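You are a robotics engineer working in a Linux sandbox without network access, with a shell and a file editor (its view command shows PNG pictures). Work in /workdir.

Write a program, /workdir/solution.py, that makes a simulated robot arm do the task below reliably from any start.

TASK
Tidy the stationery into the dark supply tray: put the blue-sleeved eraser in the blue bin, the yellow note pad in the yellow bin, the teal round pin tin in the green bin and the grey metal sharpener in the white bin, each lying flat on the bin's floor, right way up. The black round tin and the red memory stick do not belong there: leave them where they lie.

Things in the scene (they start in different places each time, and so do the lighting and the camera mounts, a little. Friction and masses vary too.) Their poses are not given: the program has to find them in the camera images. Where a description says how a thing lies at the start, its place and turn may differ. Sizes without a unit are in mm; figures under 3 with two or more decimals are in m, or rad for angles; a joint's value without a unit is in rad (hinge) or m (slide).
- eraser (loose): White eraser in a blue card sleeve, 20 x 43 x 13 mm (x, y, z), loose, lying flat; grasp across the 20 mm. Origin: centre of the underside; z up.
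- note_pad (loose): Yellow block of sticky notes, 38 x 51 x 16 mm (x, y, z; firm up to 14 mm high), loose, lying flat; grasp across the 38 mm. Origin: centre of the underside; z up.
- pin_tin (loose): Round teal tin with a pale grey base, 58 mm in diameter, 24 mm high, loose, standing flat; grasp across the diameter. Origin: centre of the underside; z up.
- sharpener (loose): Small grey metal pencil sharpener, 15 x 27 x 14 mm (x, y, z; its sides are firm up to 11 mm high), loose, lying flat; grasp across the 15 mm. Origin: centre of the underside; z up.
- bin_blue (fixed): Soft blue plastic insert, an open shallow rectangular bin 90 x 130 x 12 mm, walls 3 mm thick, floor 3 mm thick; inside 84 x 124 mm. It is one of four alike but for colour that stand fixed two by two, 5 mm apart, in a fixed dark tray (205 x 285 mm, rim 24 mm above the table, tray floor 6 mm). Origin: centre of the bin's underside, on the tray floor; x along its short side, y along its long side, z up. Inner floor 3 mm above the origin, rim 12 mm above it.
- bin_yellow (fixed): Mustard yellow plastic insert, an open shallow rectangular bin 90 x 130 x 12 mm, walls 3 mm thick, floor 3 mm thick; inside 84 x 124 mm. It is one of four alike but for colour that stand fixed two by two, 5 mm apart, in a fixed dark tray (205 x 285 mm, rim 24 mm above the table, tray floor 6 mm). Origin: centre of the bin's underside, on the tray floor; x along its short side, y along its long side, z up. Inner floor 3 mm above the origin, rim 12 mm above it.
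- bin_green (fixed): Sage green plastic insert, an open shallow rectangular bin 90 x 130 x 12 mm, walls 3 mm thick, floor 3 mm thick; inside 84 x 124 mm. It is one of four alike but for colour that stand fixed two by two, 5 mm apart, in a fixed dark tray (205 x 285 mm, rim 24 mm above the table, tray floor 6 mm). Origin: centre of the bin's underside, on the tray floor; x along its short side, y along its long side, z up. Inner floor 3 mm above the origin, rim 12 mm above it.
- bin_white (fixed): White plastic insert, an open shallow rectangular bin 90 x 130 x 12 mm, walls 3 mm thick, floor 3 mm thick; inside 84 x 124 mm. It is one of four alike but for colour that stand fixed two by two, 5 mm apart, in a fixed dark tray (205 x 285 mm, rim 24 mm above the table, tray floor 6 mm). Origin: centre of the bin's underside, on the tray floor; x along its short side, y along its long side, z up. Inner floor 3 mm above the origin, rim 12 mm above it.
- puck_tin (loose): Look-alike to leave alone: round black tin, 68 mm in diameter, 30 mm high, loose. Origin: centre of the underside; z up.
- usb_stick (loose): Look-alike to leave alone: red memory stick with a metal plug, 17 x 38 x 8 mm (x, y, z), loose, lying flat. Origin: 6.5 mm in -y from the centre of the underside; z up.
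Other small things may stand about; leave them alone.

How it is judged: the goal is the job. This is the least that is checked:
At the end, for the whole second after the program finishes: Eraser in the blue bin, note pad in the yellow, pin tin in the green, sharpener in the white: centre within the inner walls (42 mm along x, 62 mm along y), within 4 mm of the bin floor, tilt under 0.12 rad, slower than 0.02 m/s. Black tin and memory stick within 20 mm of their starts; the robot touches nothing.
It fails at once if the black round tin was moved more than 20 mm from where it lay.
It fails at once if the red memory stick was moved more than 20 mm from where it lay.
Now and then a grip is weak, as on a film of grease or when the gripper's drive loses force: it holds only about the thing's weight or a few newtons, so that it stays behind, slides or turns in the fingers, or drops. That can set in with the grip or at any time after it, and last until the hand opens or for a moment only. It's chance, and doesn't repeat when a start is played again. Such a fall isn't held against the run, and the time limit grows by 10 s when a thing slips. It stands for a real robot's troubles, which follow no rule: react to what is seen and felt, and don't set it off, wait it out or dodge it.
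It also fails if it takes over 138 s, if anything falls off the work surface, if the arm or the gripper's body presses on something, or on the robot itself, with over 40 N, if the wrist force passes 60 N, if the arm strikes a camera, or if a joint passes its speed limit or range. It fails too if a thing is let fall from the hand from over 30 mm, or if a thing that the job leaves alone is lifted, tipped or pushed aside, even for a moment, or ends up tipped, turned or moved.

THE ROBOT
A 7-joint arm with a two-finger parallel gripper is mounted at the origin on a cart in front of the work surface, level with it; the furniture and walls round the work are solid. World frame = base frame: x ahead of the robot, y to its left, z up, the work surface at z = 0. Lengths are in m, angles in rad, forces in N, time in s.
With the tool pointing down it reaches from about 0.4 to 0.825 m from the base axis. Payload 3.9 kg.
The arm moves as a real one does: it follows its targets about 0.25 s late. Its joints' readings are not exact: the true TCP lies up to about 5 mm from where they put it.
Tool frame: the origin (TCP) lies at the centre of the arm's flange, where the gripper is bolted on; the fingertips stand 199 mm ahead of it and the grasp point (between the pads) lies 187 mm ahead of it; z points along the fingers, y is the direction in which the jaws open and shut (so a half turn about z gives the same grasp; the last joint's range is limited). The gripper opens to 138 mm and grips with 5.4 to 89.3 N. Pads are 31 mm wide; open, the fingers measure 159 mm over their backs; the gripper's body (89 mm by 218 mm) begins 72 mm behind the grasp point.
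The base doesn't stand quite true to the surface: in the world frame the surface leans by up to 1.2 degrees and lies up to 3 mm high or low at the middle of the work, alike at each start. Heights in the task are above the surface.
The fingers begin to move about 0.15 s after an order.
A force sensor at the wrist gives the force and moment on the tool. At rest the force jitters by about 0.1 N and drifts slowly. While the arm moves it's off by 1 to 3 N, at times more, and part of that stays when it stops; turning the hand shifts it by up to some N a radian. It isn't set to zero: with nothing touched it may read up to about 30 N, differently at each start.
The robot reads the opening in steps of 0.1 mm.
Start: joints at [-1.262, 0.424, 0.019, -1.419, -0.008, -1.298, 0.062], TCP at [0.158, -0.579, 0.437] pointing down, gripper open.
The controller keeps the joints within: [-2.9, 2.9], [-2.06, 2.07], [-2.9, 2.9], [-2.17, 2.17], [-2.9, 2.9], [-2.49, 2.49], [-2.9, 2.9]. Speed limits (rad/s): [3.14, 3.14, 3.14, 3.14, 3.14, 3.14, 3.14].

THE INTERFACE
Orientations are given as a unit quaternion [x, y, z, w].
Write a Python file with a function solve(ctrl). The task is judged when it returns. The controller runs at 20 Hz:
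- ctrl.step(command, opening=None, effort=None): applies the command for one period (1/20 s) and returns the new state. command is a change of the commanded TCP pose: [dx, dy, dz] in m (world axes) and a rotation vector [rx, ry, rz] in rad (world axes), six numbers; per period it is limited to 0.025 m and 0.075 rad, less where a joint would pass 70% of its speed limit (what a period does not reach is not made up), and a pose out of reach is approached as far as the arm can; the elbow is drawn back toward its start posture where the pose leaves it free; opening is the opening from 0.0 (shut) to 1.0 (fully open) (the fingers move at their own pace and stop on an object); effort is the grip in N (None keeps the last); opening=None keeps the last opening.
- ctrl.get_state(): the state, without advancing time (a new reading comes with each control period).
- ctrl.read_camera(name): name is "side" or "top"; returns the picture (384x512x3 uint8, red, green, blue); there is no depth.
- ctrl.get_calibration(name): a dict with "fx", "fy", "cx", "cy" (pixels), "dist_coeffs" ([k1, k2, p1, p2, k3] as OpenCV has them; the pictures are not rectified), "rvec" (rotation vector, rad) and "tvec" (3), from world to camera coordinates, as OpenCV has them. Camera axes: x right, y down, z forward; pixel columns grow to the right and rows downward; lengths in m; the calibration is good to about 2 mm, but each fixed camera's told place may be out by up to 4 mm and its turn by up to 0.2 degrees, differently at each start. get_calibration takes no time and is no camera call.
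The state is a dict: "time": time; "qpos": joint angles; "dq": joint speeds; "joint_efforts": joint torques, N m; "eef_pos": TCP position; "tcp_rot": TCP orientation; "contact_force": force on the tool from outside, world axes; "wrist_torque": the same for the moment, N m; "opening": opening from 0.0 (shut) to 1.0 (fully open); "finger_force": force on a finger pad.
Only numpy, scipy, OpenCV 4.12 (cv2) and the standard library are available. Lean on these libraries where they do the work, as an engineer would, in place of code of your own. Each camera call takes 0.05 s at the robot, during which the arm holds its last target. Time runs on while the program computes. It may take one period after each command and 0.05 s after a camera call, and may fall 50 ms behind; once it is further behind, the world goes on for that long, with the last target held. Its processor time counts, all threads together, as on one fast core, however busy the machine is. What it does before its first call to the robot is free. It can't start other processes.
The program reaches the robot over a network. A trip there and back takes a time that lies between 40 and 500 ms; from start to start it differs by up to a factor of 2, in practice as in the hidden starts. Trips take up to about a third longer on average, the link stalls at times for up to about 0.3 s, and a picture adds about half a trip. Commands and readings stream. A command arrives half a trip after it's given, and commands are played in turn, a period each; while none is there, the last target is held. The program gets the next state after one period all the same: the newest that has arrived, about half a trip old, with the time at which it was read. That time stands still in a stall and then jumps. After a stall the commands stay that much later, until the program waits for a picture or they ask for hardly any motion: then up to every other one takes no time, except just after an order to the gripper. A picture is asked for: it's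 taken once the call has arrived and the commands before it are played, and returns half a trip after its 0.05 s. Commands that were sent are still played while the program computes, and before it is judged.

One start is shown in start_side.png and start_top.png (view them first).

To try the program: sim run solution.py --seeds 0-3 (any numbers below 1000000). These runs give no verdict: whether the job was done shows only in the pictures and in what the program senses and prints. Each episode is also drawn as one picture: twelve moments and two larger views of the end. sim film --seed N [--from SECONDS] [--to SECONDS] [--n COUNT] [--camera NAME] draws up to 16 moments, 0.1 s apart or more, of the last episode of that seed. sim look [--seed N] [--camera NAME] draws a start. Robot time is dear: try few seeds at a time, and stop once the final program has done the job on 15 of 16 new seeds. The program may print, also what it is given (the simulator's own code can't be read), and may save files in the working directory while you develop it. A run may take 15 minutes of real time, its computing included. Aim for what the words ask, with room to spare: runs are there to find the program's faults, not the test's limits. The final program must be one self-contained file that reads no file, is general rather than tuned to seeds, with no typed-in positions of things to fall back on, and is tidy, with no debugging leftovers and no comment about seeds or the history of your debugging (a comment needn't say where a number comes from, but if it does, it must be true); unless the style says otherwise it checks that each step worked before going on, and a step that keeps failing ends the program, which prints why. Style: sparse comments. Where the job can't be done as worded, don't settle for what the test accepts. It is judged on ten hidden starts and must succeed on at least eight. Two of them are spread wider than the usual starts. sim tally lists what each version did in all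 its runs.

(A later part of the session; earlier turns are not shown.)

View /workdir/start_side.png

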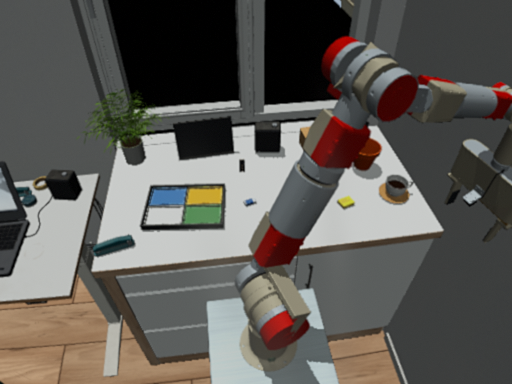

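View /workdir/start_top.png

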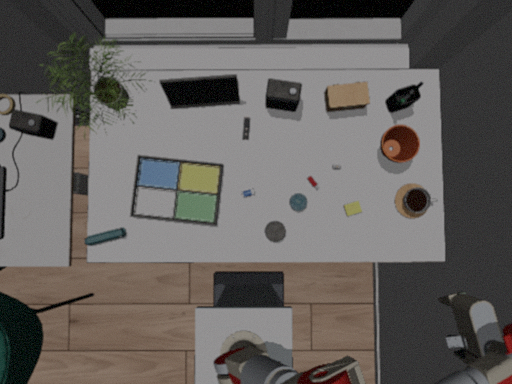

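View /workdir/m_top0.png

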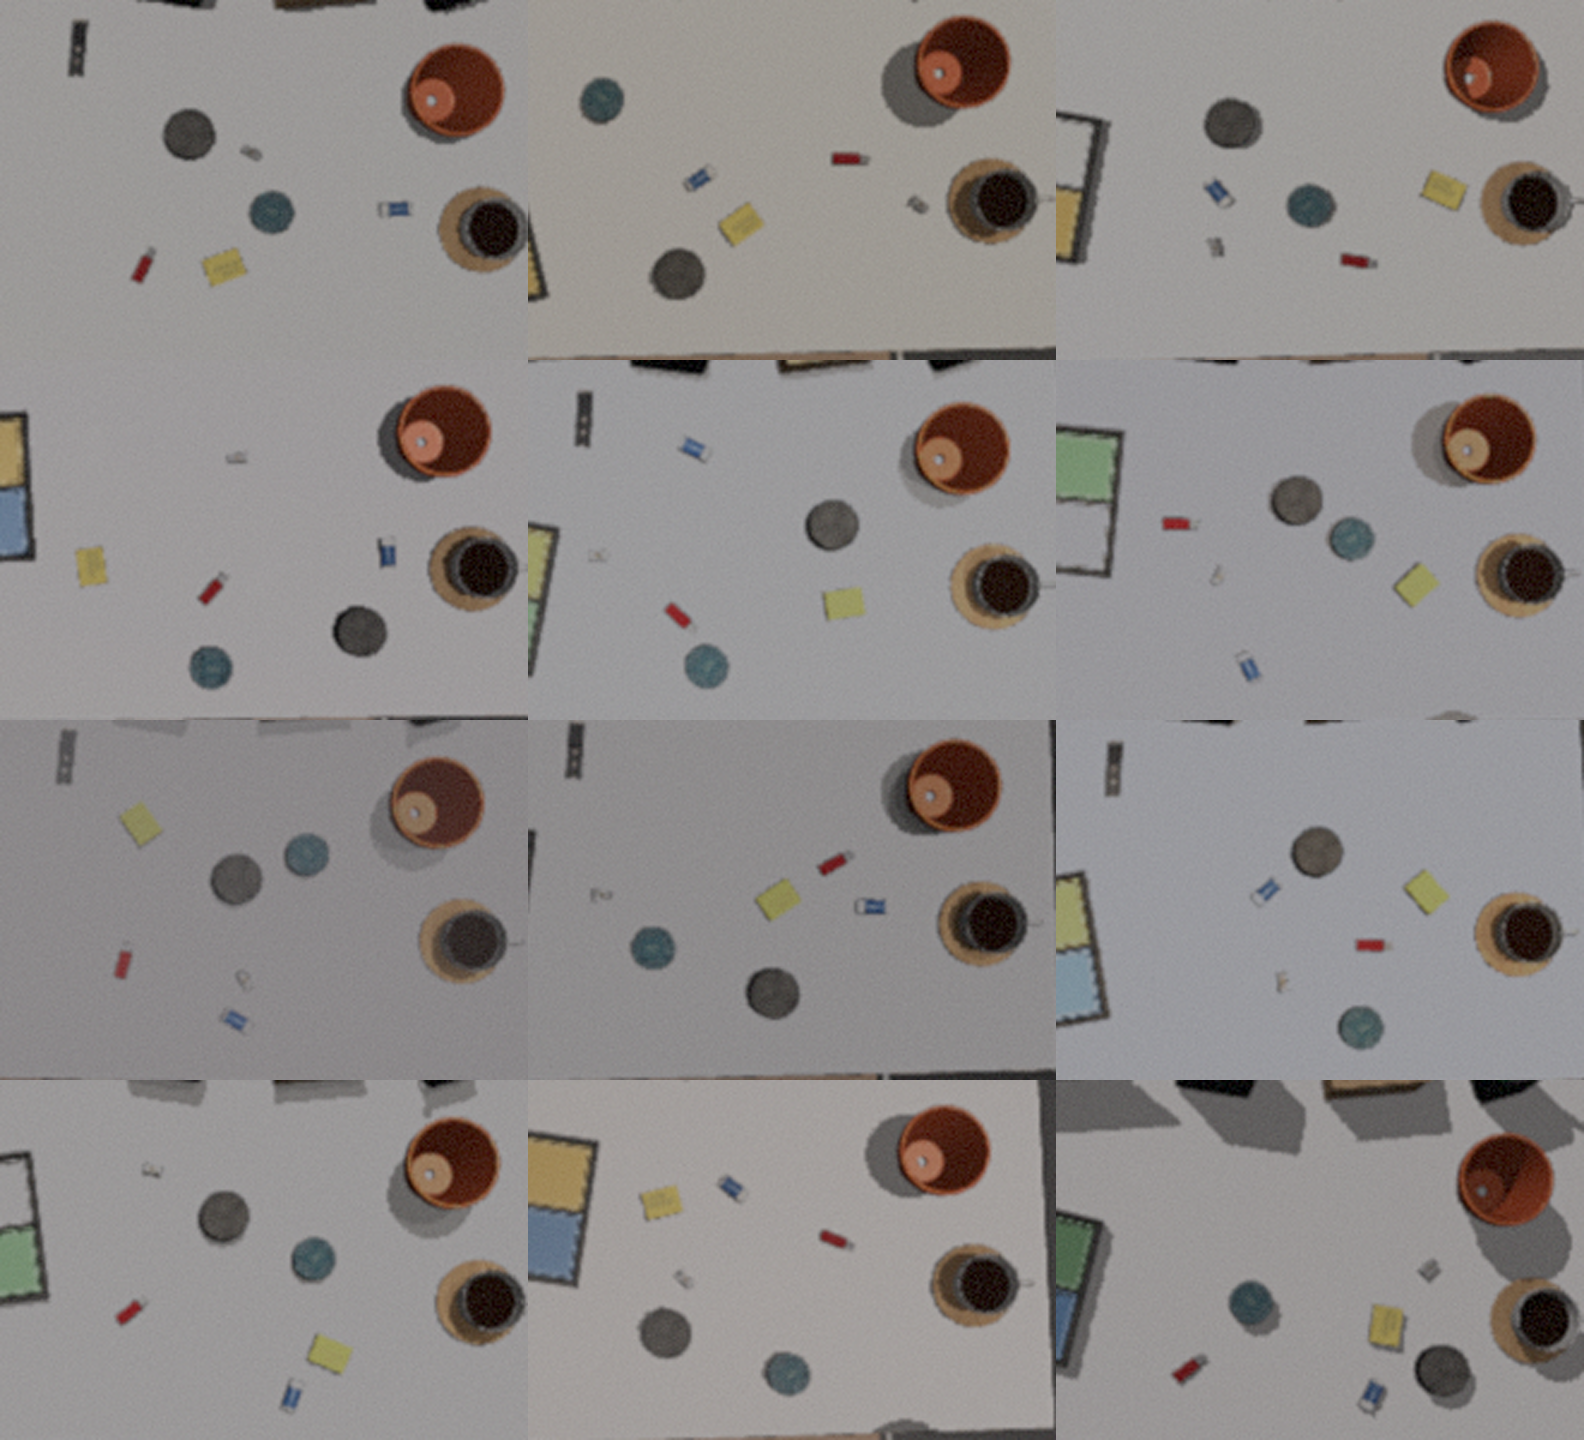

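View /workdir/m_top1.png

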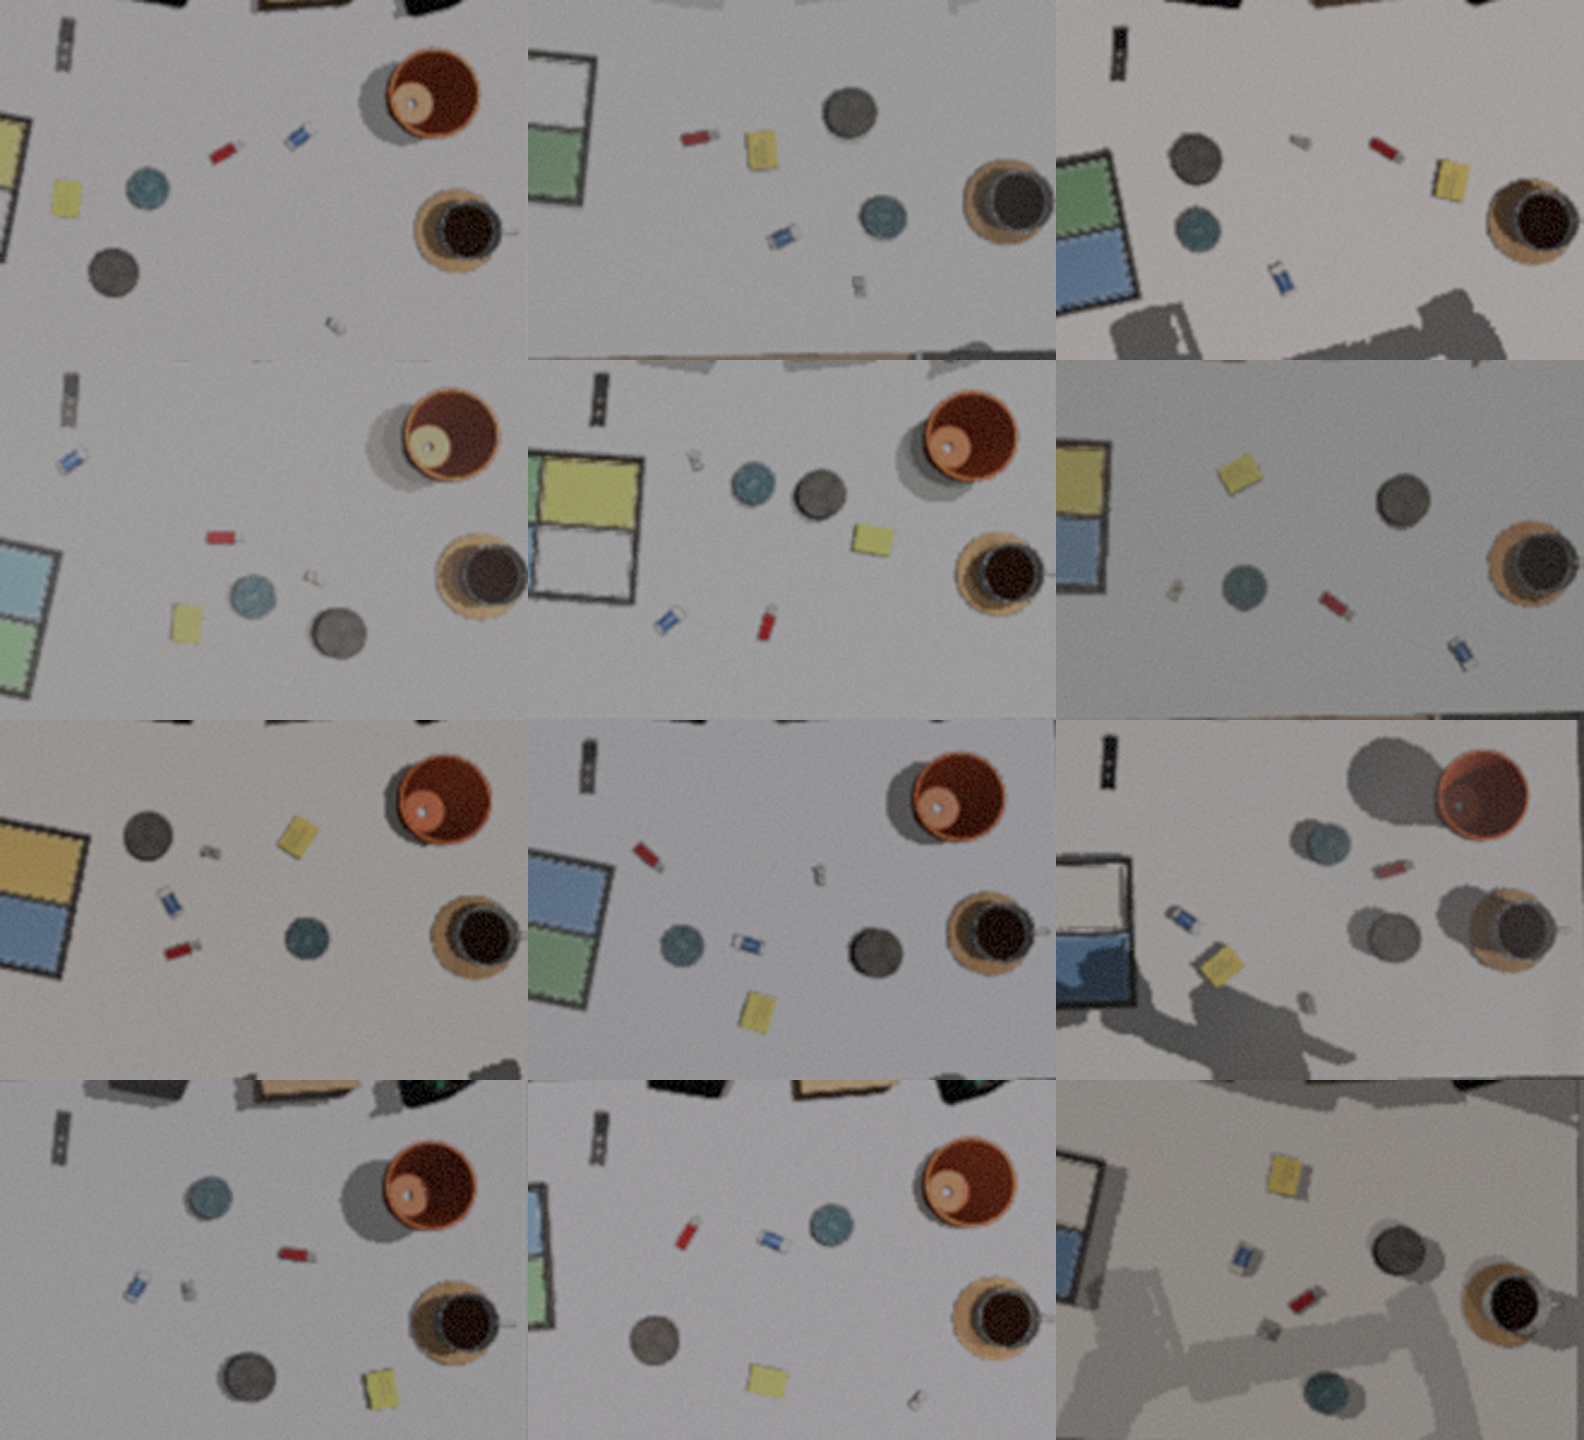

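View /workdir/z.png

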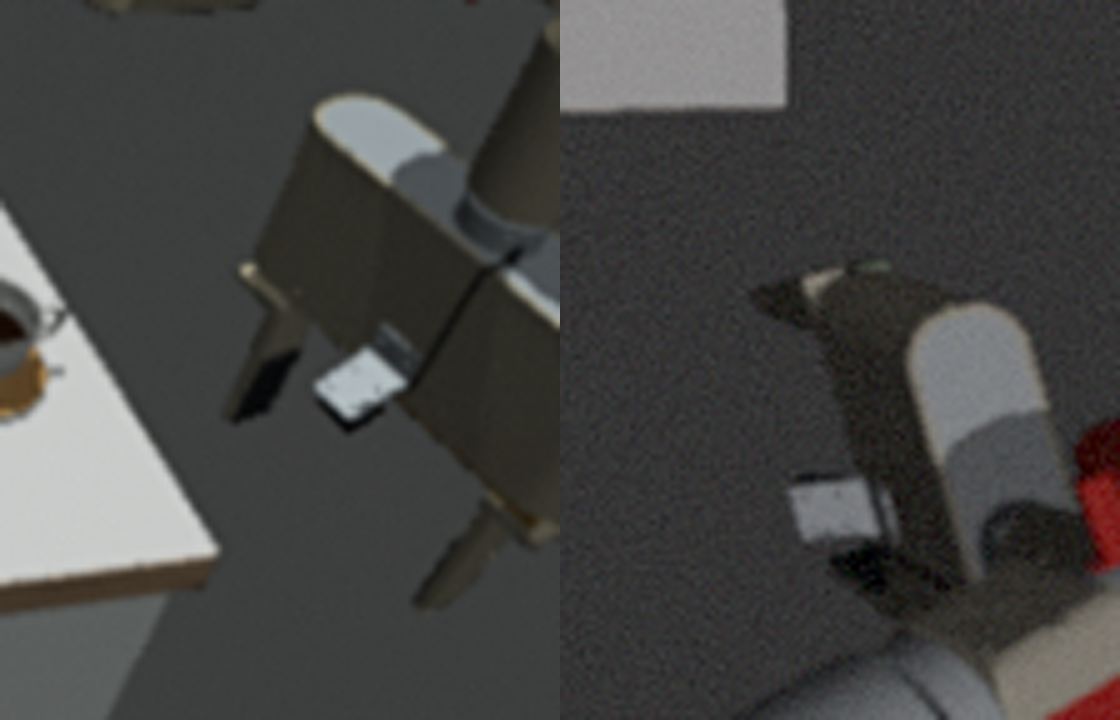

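```bash
cd /workdir; mkdir -p data; cat > probe.py <<'E'
import numpy as np, pickle, glob
from scipy.spatial.transform import Rotation as R
def solve(ctrl):
    D={'cal':{c:ctrl.get_calibration(c) for c in('top','side')},'log':[],'im':[]}
    s=ctrl.get_state(); print(s); print(D['cal'])
    p=np.array(s['eef_pos'],float); 
    def snap(tag,nt,ns):
        t=ctrl.get_state()['time']
        D['im'].append((tag,[ctrl.read_camera('top') for _ in range(nt)],[ctrl.read_camera('side') for _ in range(ns)],ctrl.get_state()))
        print(tag,t,ctrl.get_state()['time'])
    def st(c,**k):
        s=ctrl.step(c,**k); p[:]+=c[:3]; D['log'].append((p.copy(),s))
    def arc(a1,r1,z1,n,**k):
        a0=np.arctan2(p[1],p[0]); r0=np.hypot(*p[:2]); z0=p[2]; u0=0
        for i in range(1,n+1):
            u=.5-.5*np.cos(np.pi*i/n); a=a0+(a1-a0)*u; r=r0+(r1-r0)*u
            st(np.r_[np.array([r*np.cos(a),r*np.sin(a),z0+(z1-z0)*u])-p,0,0,(a1-a0)*(u-u0)],**k); u0=u
        for i in range(20): st(np.zeros(6))
    snap('start',5,2)
    arc(-0.4,.6,.44,40); snap('mid',1,1)
    arc(0.45,.6,.44,40,opening=0.0); snap('tray',1,2)
    arc(1.1,.55,.44,30,opening=0.4); snap('left',5,2)
    pickle.dump(D,open('data/probe_%d.pkl'%len(glob.glob('data/probe_*')),'wb'))
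E
time sim run probe.py --seeds 4; ls data
```

```text
seed 4: ran (14.67 s)
  peaks (forces smoothed over 0.04 s; joint_speed as a share of its limit): {'wrist_N': 3.29, 'joint_speed': 0.2}
  printed:
    {'time': 0.0, 'qpos': array([-1.25863196,  0.43327793,  0.02607426, -1.42761701, -0.00335444,
           -1.29476864,  0.05870122]), 'dq': array([ 0.0005875 , -0.03473248, -0.00613289,  0.03216954, -0.00993145,
            0.00190358,  0.00118078]), 'joint_efforts': array([-1.51473294e-01, -2.77620154e+01, -1.03147364e+00,  1.22364857e+01,
           -9.77584736e-01,  6.91377970e-02, -1.21088036e-02]), 'eef_pos': array([ 0.16409014, -0.57760122,  0.42824378]), 'tcp_rot': array([ 0.79827582, -0.60223935, -0.00365427, -0.00707936]), 'contact_force': array([-16.15718119,  -1.385422  ,  -4.86772225]), 'wrist_torque': array([-0.06781438,  0.43753987,  0.14924101]), 'finger_force': 0.0, 'opening': 1.0000436109899693}
    {'top': {'fx': 413.714900107234, 'fy': 413.714900107234, 'cx': 255.76125886943225, 'cy': 190.7203266219988, 'dist_coeffs': array([-0.00754335,  0.        ,  0.        ,  0.        ,  0.        ]), 'rvec': array([ 2.15688668, -2.22662671,  0.05102593]), 'tvec': array([-0.02870211,  0.55380915,  1.31746826])}, 'side': {'fx': 371.8623666330561, 'fy': 371.8623666330561, 'cx': 255.6494537800245, 'cy': 194.85218699770527, 'dist_coeffs': array([-0.10635187,  0.        ,  0.        ,  0.        ,  0.        ]), 'rvec': array([ 1.61981877, -1.8892882 ,  0.8224192 ]), 'tvec': array([0.02810414, 0.4090913 , 0.97556906])}}
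    start 0.0 1.625
    mid 4.6083 5.2917
    tray 8.2917 9.0
    left 11.5167 13.3
seed 4 drawn, picture: /workdir/pics/film_1_4.png
1 run
probe_0.pkl

real	0m18.993s
user	0m0.024s
sys	0m0.012s
```

```bash
cd /workdir; python3 -c "
import cv2,numpy as np,pickle
from scipy.spatial.transform import Rotation as R
np.set_printoptions(precision=3,suppress=True,linewidth=200)
D=pickle.load(open('data/probe_0.pkl','rb'))
for c,k in D['cal'].items():
  Rm=cv2.Rodrigues(k['rvec'])[0]; print(c,-Rm.T@k['tvec'])
rows=[np.hstack([np.mean(i[j],0) for i in D['im']]) for j in (1,2)]
cv2.imwrite('z.png',np.vstack(rows)[...,::-1])
print(np.std(np.array(D['im'][0][1],float),0,ddof=1)[120:250,230:300].mean(),np.std(np.array(D['im'][0][2],float),0,ddof=1)[120:250,130:300].mean())
i=D['im'][3]
cv2.imwrite('z2.png',np.vstack([cv2.resize(np.mean(i[j],0)[130:260,210:440],None,fx=5,fy=5,interpolation=cv2.INTER_CUBIC) for j in (1,2)])[...,::-1])
for p,s in D['log'][::2]: print(round(s['time'],2),p,(s['eef_pos']-p)*1e3,s['contact_force'],round(s['opening']*138,1),round(s['finger_force'],1),s['qpos'],R.from_quat(s['tcp_rot']).as_matrix()[:2,2])
"
```

View /workdir/z.png

View /workdir/z2.png

View /workdir/pics/film_1_4.png

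```text
top [ 0.483 -0.053  1.344]
side [-0.422  0.098  0.965]
1.7041907993098622 0.44342954210245994
1.66 [ 0.165 -0.577  0.428] [-0.51  -0.213 -0.616] [-15.708  -1.252  -6.427] 138.0 0.0 [-1.258  0.434  0.026 -1.428 -0.003 -1.294  0.059] [0.003 0.016]
1.79 [ 0.171 -0.576  0.428] [-6.83  -2.064 -0.74 ] [-15.484  -1.144  -6.431] 138.0 0.0 [-1.258  0.434  0.026 -1.428 -0.003 -1.294  0.059] [0.003 0.016]
1.88 [ 0.184 -0.572  0.429] [-19.279  -5.931  -0.893] [-15.642  -1.304  -6.152] 138.0 0.0 [-1.258  0.434  0.026 -1.428 -0.003 -1.294  0.059] [0.003 0.016]
1.98 [ 0.202 -0.566  0.429] [-37.326 -12.063  -1.381] [-15.759  -1.141  -6.192] 138.0 0.0 [-1.258  0.434  0.026 -1.428 -0.003 -1.294  0.059] [0.003 0.016]
2.09 [ 0.225 -0.557  0.43 ] [-59.611 -20.46   -1.64 ] [-15.788  -1.433  -6.725] 138.0 0.0 [-1.256  0.433  0.026 -1.428 -0.007 -1.295  0.061] [-0.001  0.016]
2.19 [ 0.252 -0.545  0.43 ] [-85.075 -30.986   0.341] [-17.078  -1.846  -6.178] 138.0 0.0 [-1.25   0.43   0.025 -1.428 -0.011 -1.296  0.064] [-0.004  0.011]
2.29 [ 0.283 -0.53   0.431] [-106.142  -42.265    3.327] [-18.807  -1.163  -5.611] 138.0 0.0 [-1.232  0.425  0.025 -1.426 -0.017 -1.3    0.069] [-0.009  0.007]
2.39 [ 0.315 -0.511  0.432] [-114.675  -52.879    4.593] [-16.28   -1.731  -7.182] 138.0 0.0 [-1.203  0.42   0.043 -1.426 -0.02  -1.304  0.074] [-0.005  0.007]
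2.49 [ 0.349 -0.489  0.433] [-117.366  -64.371    5.387] [-15.499  -2.304  -5.696] 138.0 0.0 [-1.169  0.417  0.071 -1.426 -0.025 -1.303  0.078] [0.002 0.005]
2.59 [ 0.381 -0.463  0.434] [-119.187  -76.856    6.276] [-16.578  -2.345  -6.599] 138.0 0.0 [-1.125  0.413  0.088 -1.426 -0.032 -1.299  0.084] [ 0.007 -0.002]
2.66 [ 0.413 -0.436  0.435] [-130.316  -94.877    6.706] [-15.496  -1.941  -4.877] 138.0 0.0 [-1.096  0.411  0.1   -1.426 -0.036 -1.298  0.088] [ 0.009 -0.004]
2.77 [ 0.442 -0.406  0.435] [-123.81  -104.383    8.245] [-16.936  -2.162  -5.09 ] 138.0 0.0 [-1.044  0.407  0.124 -1.426 -0.046 -1.3    0.096] [ 0.011 -0.006]
2.88 [ 0.468 -0.375  0.436] [-119.298 -114.171    8.669] [-16.403  -1.181  -7.305] 138.0 0.0 [-0.997  0.403  0.145 -1.429 -0.054 -1.301  0.104] [ 0.012 -0.007]
2.98 [ 0.491 -0.345  0.437] [-110.283 -119.512    8.732] [-15.602   0.826  -6.999] 138.0 0.0 [-0.944  0.399  0.165 -1.432 -0.062 -1.303  0.111] [ 0.012 -0.006]
3.08 [ 0.509 -0.317  0.438] [ -94.575 -116.945    8.972] [-15.535  -1.606  -7.585] 138.0 0.0 [-0.885  0.395  0.19  -1.436 -0.07  -1.305  0.119] [ 0.013 -0.005]
3.19 [ 0.525 -0.291  0.439] [ -77.189 -108.429    9.35 ] [-12.763  -1.874  -5.731] 138.0 0.0 [-0.821  0.392  0.212 -1.439 -0.078 -1.306  0.127] [ 0.013 -0.004]
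3.29 [ 0.536 -0.27   0.439] [-61.718 -97.254   9.726] [-12.334   0.042  -5.475] 138.0 0.0 [-0.765  0.389  0.232 -1.442 -0.083 -1.308  0.132] [ 0.015 -0.001]
3.39 [ 0.544 -0.252  0.44 ] [-49.702 -85.871  10.182] [-13.091  -1.537  -5.438] 138.0 0.0 [-0.716  0.386  0.247 -1.444 -0.09  -1.31   0.138] [ 0.014 -0.002]
3.48 [ 0.55 -0.24  0.44] [-38.545 -71.743  10.601] [-13.816   0.399  -6.538] 138.0 0.0 [-0.674  0.384  0.26  -1.446 -0.094 -1.311  0.142] [ 0.015 -0.   ]
3.58 [ 0.552 -0.234  0.44 ] [-26.882 -52.576  11.136] [-13.802   0.289  -5.295] 138.0 0.0 [-0.633  0.382  0.27  -1.447 -0.097 -1.313  0.146] [0.015 0.   ]
3.69 [ 0.553 -0.234  0.44 ] [-15.502 -30.287  11.717] [-15.351  -1.233  -6.265] 138.0 0.0 [-0.595  0.381  0.278 -1.448 -0.099 -1.314  0.148] [0.015 0.001]
3.79 [ 0.553 -0.234  0.44 ] [ -8.512 -14.297  11.804] [-14.024   0.321  -5.688] 138.0 0.0 [-0.568  0.38   0.28  -1.449 -0.1   -1.315  0.149] [0.013 0.002]
3.88 [ 0.553 -0.234  0.44 ] [-5.514 -5.344 10.914] [-15.471  -0.641  -7.263] 138.0 0.0 [-0.551  0.38   0.279 -1.451 -0.101 -1.317  0.149] [0.009 0.002]
3.97 [ 0.553 -0.234  0.44 ] [-4.421 -1.287 10.45 ] [-14.862  -0.844  -6.305] 138.0 0.0 [-0.541  0.38   0.274 -1.453 -0.101 -1.318  0.149] [0.006 0.001]
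3.97 [ 0.553 -0.234  0.44 ] [-4.421 -1.287 10.45 ] [-14.862  -0.844  -6.305] 138.0 0.0 [-0.541  0.38   0.274 -1.453 -0.101 -1.318  0.149] [0.006 0.001]
4.18 [ 0.553 -0.234  0.44 ] [-6.023 -1.576 10.056] [-15.3    -2.014  -6.056] 138.0 0.0 [-0.526  0.38   0.252 -1.453 -0.098 -1.318  0.144] [ 0.002 -0.003]
4.29 [ 0.553 -0.234  0.44 ] [-6.468 -1.463  9.948] [-14.952  -1.844  -6.49 ] 138.0 0.0 [-0.521  0.38   0.245 -1.453 -0.095 -1.318  0.141] [ 0.001 -0.002]
4.39 [ 0.553 -0.234  0.44 ] [-6.739 -1.359  9.888] [-14.945  -1.824  -6.111] 138.0 0.0 [-0.518  0.38   0.241 -1.453 -0.093 -1.318  0.14 ] [ 0.001 -0.002]
4.48 [ 0.553 -0.234  0.44 ] [-7.001 -1.138  9.77 ] [-15.021  -1.658  -6.295] 138.0 0.0 [-0.514  0.38   0.235 -1.453 -0.091 -1.318  0.138] [ 0.001 -0.001]
4.58 [ 0.553 -0.234  0.44 ] [-7.337 -0.84   9.689] [-14.946  -1.198  -6.178] 138.0 0.0 [-0.51   0.38   0.229 -1.453 -0.088 -1.318  0.136] [-0.    -0.001]
5.34 [ 0.553 -0.233  0.44 ] [-6.409 -1.81   8.881] [-15.036  -1.427  -6.289] 138.0 0.0 [-0.48   0.387  0.188 -1.443 -0.073 -1.319  0.123] [-0.001  0.   ]
5.44 [ 0.555 -0.227  0.44 ] [-8.729 -7.639  8.909] [-15.129  -1.14   -6.266] 138.0 0.0 [-0.48   0.387  0.188 -1.443 -0.073 -1.319  0.122] [-0.001  0.   ]
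5.51 [ 0.56  -0.216  0.44 ] [-13.265 -19.149   8.924] [-14.936  -1.161  -6.155] 138.0 0.0 [-0.48   0.387  0.188 -1.443 -0.073 -1.319  0.122] [-0.001  0.   ]
5.63 [ 0.566 -0.199  0.44 ] [-19.241 -35.577   8.942] [-14.965  -1.376  -6.263] 130.5 0.0 [-0.477  0.388  0.186 -1.442 -0.072 -1.319  0.122] [-0. -0.]
5.74 [ 0.574 -0.176  0.44 ] [-25.365 -55.036   8.962] [-14.543  -2.215  -5.661] 104.1 0.0 [-0.471  0.388  0.184 -1.442 -0.072 -1.318  0.121] [-0. -0.]
5.83 [ 0.581 -0.149  0.44 ] [-31.175 -77.834   8.953] [-15.305  -2.54   -6.041] 79.3 0.0 [-0.463  0.388  0.184 -1.442 -0.072 -1.318  0.121] [-0. -0.]
5.94 [ 0.588 -0.117  0.44 ] [ -35.425 -101.464    8.965] [-15.419  -2.028  -6.981] 49.8 0.0 [-0.443  0.388  0.177 -1.442 -0.072 -1.317  0.122] [-0.    -0.003]
6.03 [ 0.594 -0.082  0.44 ] [ -36.364 -122.078    9.061] [-15.844  -6.     -7.064] 24.8 0.0 [-0.418  0.388  0.179 -1.442 -0.075 -1.322  0.125] [-0.005 -0.004]
6.14 [ 0.598 -0.044  0.44 ] [ -28.862 -129.513    9.066] [-14.295  -1.33   -7.984] 3.3 0.0 [-0.376  0.388  0.195 -1.442 -0.075 -1.319  0.129] [-0.     0.001]
6.23 [ 0.6   -0.005  0.44 ] [ -21.361 -141.725    9.011] [-14.459  -1.67   -6.572] 0.6 0.0 [-0.338  0.388  0.21  -1.442 -0.078 -1.316  0.133] [0.005 0.002]
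6.34 [0.599 0.035 0.44 ] [ -11.801 -147.546    9.148] [-15.898  -1.785  -7.321] 0.4 0.0 [-0.29   0.388  0.225 -1.442 -0.084 -1.316  0.138] [0.006 0.003]
6.43 [0.595 0.074 0.44 ] [  -2.603 -155.582    8.792] [-16.08   -1.973  -8.188] 0.4 0.0 [-0.247  0.388  0.239 -1.444 -0.089 -1.316  0.143] [0.005 0.003]
6.54 [0.589 0.112 0.44 ] [   7.642 -153.172    7.707] [-12.527  -1.155  -6.524] 0.4 0.0 [-0.191  0.388  0.256 -1.447 -0.095 -1.316  0.15 ] [0.003 0.004]
6.64 [0.582 0.147 0.44 ] [  16.775 -148.821    7.43 ] [-14.081  -2.065  -5.77 ] 0.4 0.0 [-0.138  0.387  0.273 -1.45  -0.101 -1.316  0.156] [0.003 0.005]
6.74 [0.573 0.178 0.44 ] [  24.271 -139.521    7.395] [-15.185  -0.289  -6.573] 0.4 0.0 [-0.081  0.385  0.288 -1.453 -0.106 -1.316  0.162] [0.002 0.005]
6.83 [0.564 0.205 0.44 ] [  29.456 -128.654    7.327] [-13.184  -1.777  -6.912] 0.4 0.0 [-0.026  0.384  0.3   -1.456 -0.112 -1.316  0.167] [0.002 0.004]
6.94 [0.556 0.227 0.44 ] [  31.092 -107.323    7.464] [-12.905   0.747  -4.687] 0.4 0.0 [ 0.031  0.383  0.322 -1.458 -0.116 -1.316  0.172] [0.002 0.008]
7.04 [0.548 0.243 0.44 ] [ 29.927 -87.859   7.562] [-14.176  -0.273  -5.924] 0.4 0.0 [ 0.081  0.382  0.338 -1.46  -0.119 -1.316  0.177] [0.001 0.01 ]
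7.13 [0.543 0.255 0.44 ] [ 26.893 -71.486   7.606] [-13.564  -1.497  -7.043] 0.4 0.0 [ 0.123  0.382  0.347 -1.462 -0.122 -1.316  0.18 ] [0.001 0.01 ]
7.24 [0.541 0.26  0.44 ] [ 19.835 -49.11    7.619] [-15.065  -0.918  -6.329] 0.4 0.0 [ 0.168  0.381  0.354 -1.463 -0.125 -1.316  0.183] [0.   0.01]
7.33 [0.54  0.261 0.44 ] [ 12.503 -30.418   7.643] [-13.379  -0.004  -5.615] 0.4 0.0 [ 0.201  0.381  0.356 -1.463 -0.125 -1.316  0.184] [0.   0.01]
7.43 [0.54  0.261 0.44 ] [  5.405 -14.15    7.66 ] [-14.475  -0.026  -6.374] 0.4 0.0 [ 0.23   0.381  0.356 -1.463 -0.125 -1.316  0.184] [-0.    0.01]
7.53 [0.54  0.261 0.44 ] [-0.368 -4.217  7.774] [-14.653  -0.121  -6.03 ] 0.4 0.0 [ 0.25   0.379  0.355 -1.466 -0.126 -1.316  0.184] [-0.     0.009]
7.64 [0.54  0.261 0.44 ] [-3.589 -0.914  8.434] [-14.67   -0.493  -6.123] 0.4 0.0 [ 0.266  0.377  0.344 -1.467 -0.126 -1.317  0.181] [0.001 0.004]
7.74 [0.54  0.261 0.44 ] [-4.34  -1.507  8.8  ] [-13.985  -1.141  -6.213] 0.4 0.0 [ 0.276  0.376  0.331 -1.467 -0.125 -1.317  0.177] [ 0.002 -0.   ]
7.84 [0.54  0.261 0.44 ] [-4.769 -2.753  8.577] [-13.881  -1.054  -6.369] 0.4 0.0 [ 0.284  0.375  0.317 -1.467 -0.121 -1.318  0.174] [ 0.001 -0.002]
7.94 [0.54  0.261 0.44 ] [-4.977 -4.23   8.251] [-14.227  -0.327  -6.253] 0.4 0.0 [ 0.292  0.375  0.303 -1.467 -0.116 -1.318  0.17 ] [ 0.    -0.003]
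8.04 [0.54  0.261 0.44 ] [-5.228 -5.51   7.958] [-14.114  -0.872  -6.317] 0.4 0.0 [ 0.3    0.375  0.29  -1.467 -0.112 -1.318  0.166] [-0.001 -0.005]
8.13 [0.54  0.261 0.44 ] [-5.86  -5.288  7.763] [-14.036  -1.475  -6.556] 0.4 0.0 [ 0.305  0.375  0.282 -1.467 -0.109 -1.318  0.163] [-0.002 -0.005]
8.24 [0.54  0.261 0.44 ] [-7.271 -3.241  7.859] [-14.486  -0.849  -6.399] 0.4 0.0 [ 0.315  0.375  0.274 -1.466 -0.104 -1.319  0.16 ] [-0.003 -0.004]
9.07 [0.54  0.262 0.44 ] [-5.414 -2.146  9.066] [-14.344  -1.644  -6.096] 0.4 0.0 [ 0.343  0.381  0.238 -1.454 -0.091 -1.318  0.147] [-0. -0.]
9.17 [0.535 0.269 0.44 ] [-0.65  -9.243  8.997] [-14.394  -1.628  -5.874] 0.4 0.0 [ 0.343  0.381  0.238 -1.454 -0.09  -1.318  0.147] [-0. -0.]
9.26 [0.525 0.283 0.44 ] [  8.857 -22.893   8.969] [-14.269  -1.669  -5.92 ] 0.4 0.0 [ 0.343  0.381  0.237 -1.454 -0.09  -1.318  0.147] [-0. -0.]
9.37 [0.511 0.302 0.44 ] [ 22.618 -41.185   8.95 ] [-14.067  -1.746  -5.822] 9.7 0.0 [ 0.347  0.381  0.235 -1.454 -0.09  -1.318  0.146] [-0. -0.]
9.46 [0.492 0.325 0.44 ] [ 40.332 -61.806   8.909] [-14.221  -2.023  -5.326] 32.3 0.0 [ 0.353  0.381  0.234 -1.454 -0.089 -1.318  0.146] [-0.001 -0.   ]
9.57 [0.468 0.351 0.44 ] [ 60.828 -81.2     8.915] [-12.872  -4.948  -5.54 ] 52.3 0.0 [ 0.367  0.381  0.23  -1.454 -0.09  -1.317  0.147] [ 0.001 -0.002]
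9.67 [0.441 0.377 0.44 ] [ 78.12  -91.117   7.862] [-12.55   -1.041  -5.315] 54.8 0.0 [ 0.397  0.379  0.233 -1.46  -0.088 -1.312  0.148] [0.001 0.001]
9.75 [0.411 0.402 0.44 ] [  95.745 -100.49     7.702] [-13.462  -2.152  -4.672] 55.1 0.0 [ 0.427  0.373  0.237 -1.469 -0.089 -1.311  0.149] [-0.001 -0.   ]
9.83 [0.379 0.425 0.44 ] [ 111.879 -104.221    7.732] [-12.839  -1.93   -6.569] 55.2 0.0 [ 0.461  0.366  0.246 -1.478 -0.088 -1.308  0.151] [-0.001  0.002]
9.96 [0.348 0.445 0.44 ] [114.527 -92.478   7.779] [-14.687  -3.443  -5.79 ] 55.2 0.0 [ 0.52   0.355  0.262 -1.496 -0.089 -1.303  0.156] [-0.003  0.003]
10.07 [0.319 0.461 0.44 ] [114.717 -80.712   7.9  ] [-14.589  -2.03   -6.628] 55.2 0.0 [ 0.576  0.344  0.278 -1.512 -0.091 -1.298  0.161] [-0.003  0.003]
10.16 [0.293 0.473 0.44 ] [113.256 -70.228   8.004] [-14.617  -1.078  -6.532] 55.2 0.0 [ 0.625  0.334  0.292 -1.527 -0.093 -1.295  0.165] [-0.003  0.003]
10.27 [0.272 0.482 0.44 ] [ 99.114 -53.406   8.117] [-13.357   0.102  -7.319] 55.2 0.0 [ 0.687  0.322  0.308 -1.543 -0.095 -1.29   0.169] [-0.004  0.003]
10.36 [0.258 0.487 0.44 ] [ 82.252 -38.714   8.323] [-15.286   0.275  -8.256] 55.2 0.0 [ 0.738  0.313  0.325 -1.557 -0.095 -1.287  0.172] [-0.005  0.004]
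10.46 [0.25 0.49 0.44] [ 57.644 -23.08    8.538] [-16.848   0.443  -6.433] 55.2 0.0 [ 0.787  0.304  0.344 -1.569 -0.095 -1.283  0.174] [-0.008  0.007]
10.57 [0.249 0.49  0.44 ] [ 33.454 -12.333   8.625] [-14.117  -1.323  -6.41 ] 55.2 0.0 [ 0.83   0.296  0.349 -1.58  -0.096 -1.281  0.175] [-0.007  0.005]
10.67 [0.249 0.49  0.44 ] [13.873 -4.221  8.76 ] [-15.877  -0.791  -5.631] 55.2 0.0 [ 0.865  0.291  0.352 -1.588 -0.096 -1.279  0.175] [-0.006  0.005]
10.76 [0.249 0.49  0.44 ] [1.505 0.166 8.772] [-15.213  -1.178  -6.976] 55.2 0.0 [ 0.889  0.287  0.352 -1.593 -0.096 -1.277  0.175] [-0.005  0.004]
10.84 [0.249 0.49  0.44 ] [-4.492  1.536  8.865] [-15.275  -0.552  -6.181] 55.2 0.0 [ 0.904  0.285  0.346 -1.596 -0.096 -1.277  0.175] [-0.003  0.003]
10.97 [0.249 0.49  0.44 ] [-5.508  0.22   8.866] [-13.821  -0.457  -5.894] 55.2 0.0 [ 0.918  0.283  0.329 -1.597 -0.094 -1.276  0.171] [-0.001  0.001]
11.06 [0.249 0.49  0.44 ] [-5.399 -0.663  8.794] [-14.048  -0.184  -5.826] 55.2 0.0 [ 0.927  0.283  0.316 -1.597 -0.091 -1.276  0.168] [-0.  0.]
11.17 [0.249 0.49  0.44 ] [-5.208 -1.657  8.52 ] [-14.115  -0.667  -5.815] 55.2 0.0 [ 0.937  0.283  0.302 -1.597 -0.087 -1.276  0.165] [ 0.    -0.001]
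11.27 [0.249 0.49  0.44 ] [-5.329 -2.387  8.301] [-14.104  -0.531  -5.909] 55.2 0.0 [ 0.946  0.283  0.29  -1.597 -0.084 -1.276  0.162] [-0.    -0.002]
11.36 [0.249 0.49  0.44 ] [-5.853 -2.776  8.149] [-14.58   -0.48   -6.003] 55.2 0.0 [ 0.954  0.283  0.28  -1.597 -0.081 -1.276  0.159] [-0.    -0.003]
11.47 [0.249 0.49  0.44 ] [-6.446 -3.244  7.989] [-14.052  -0.466  -5.959] 55.2 0.0 [ 0.963  0.283  0.269 -1.597 -0.078 -1.276  0.156] [-0.    -0.004]
[ WARN:0@0.306] global loadsave.cpp:1063 imwrite_ Unsupported depth image for selected encoder is fallbacked to CV_8U.
```

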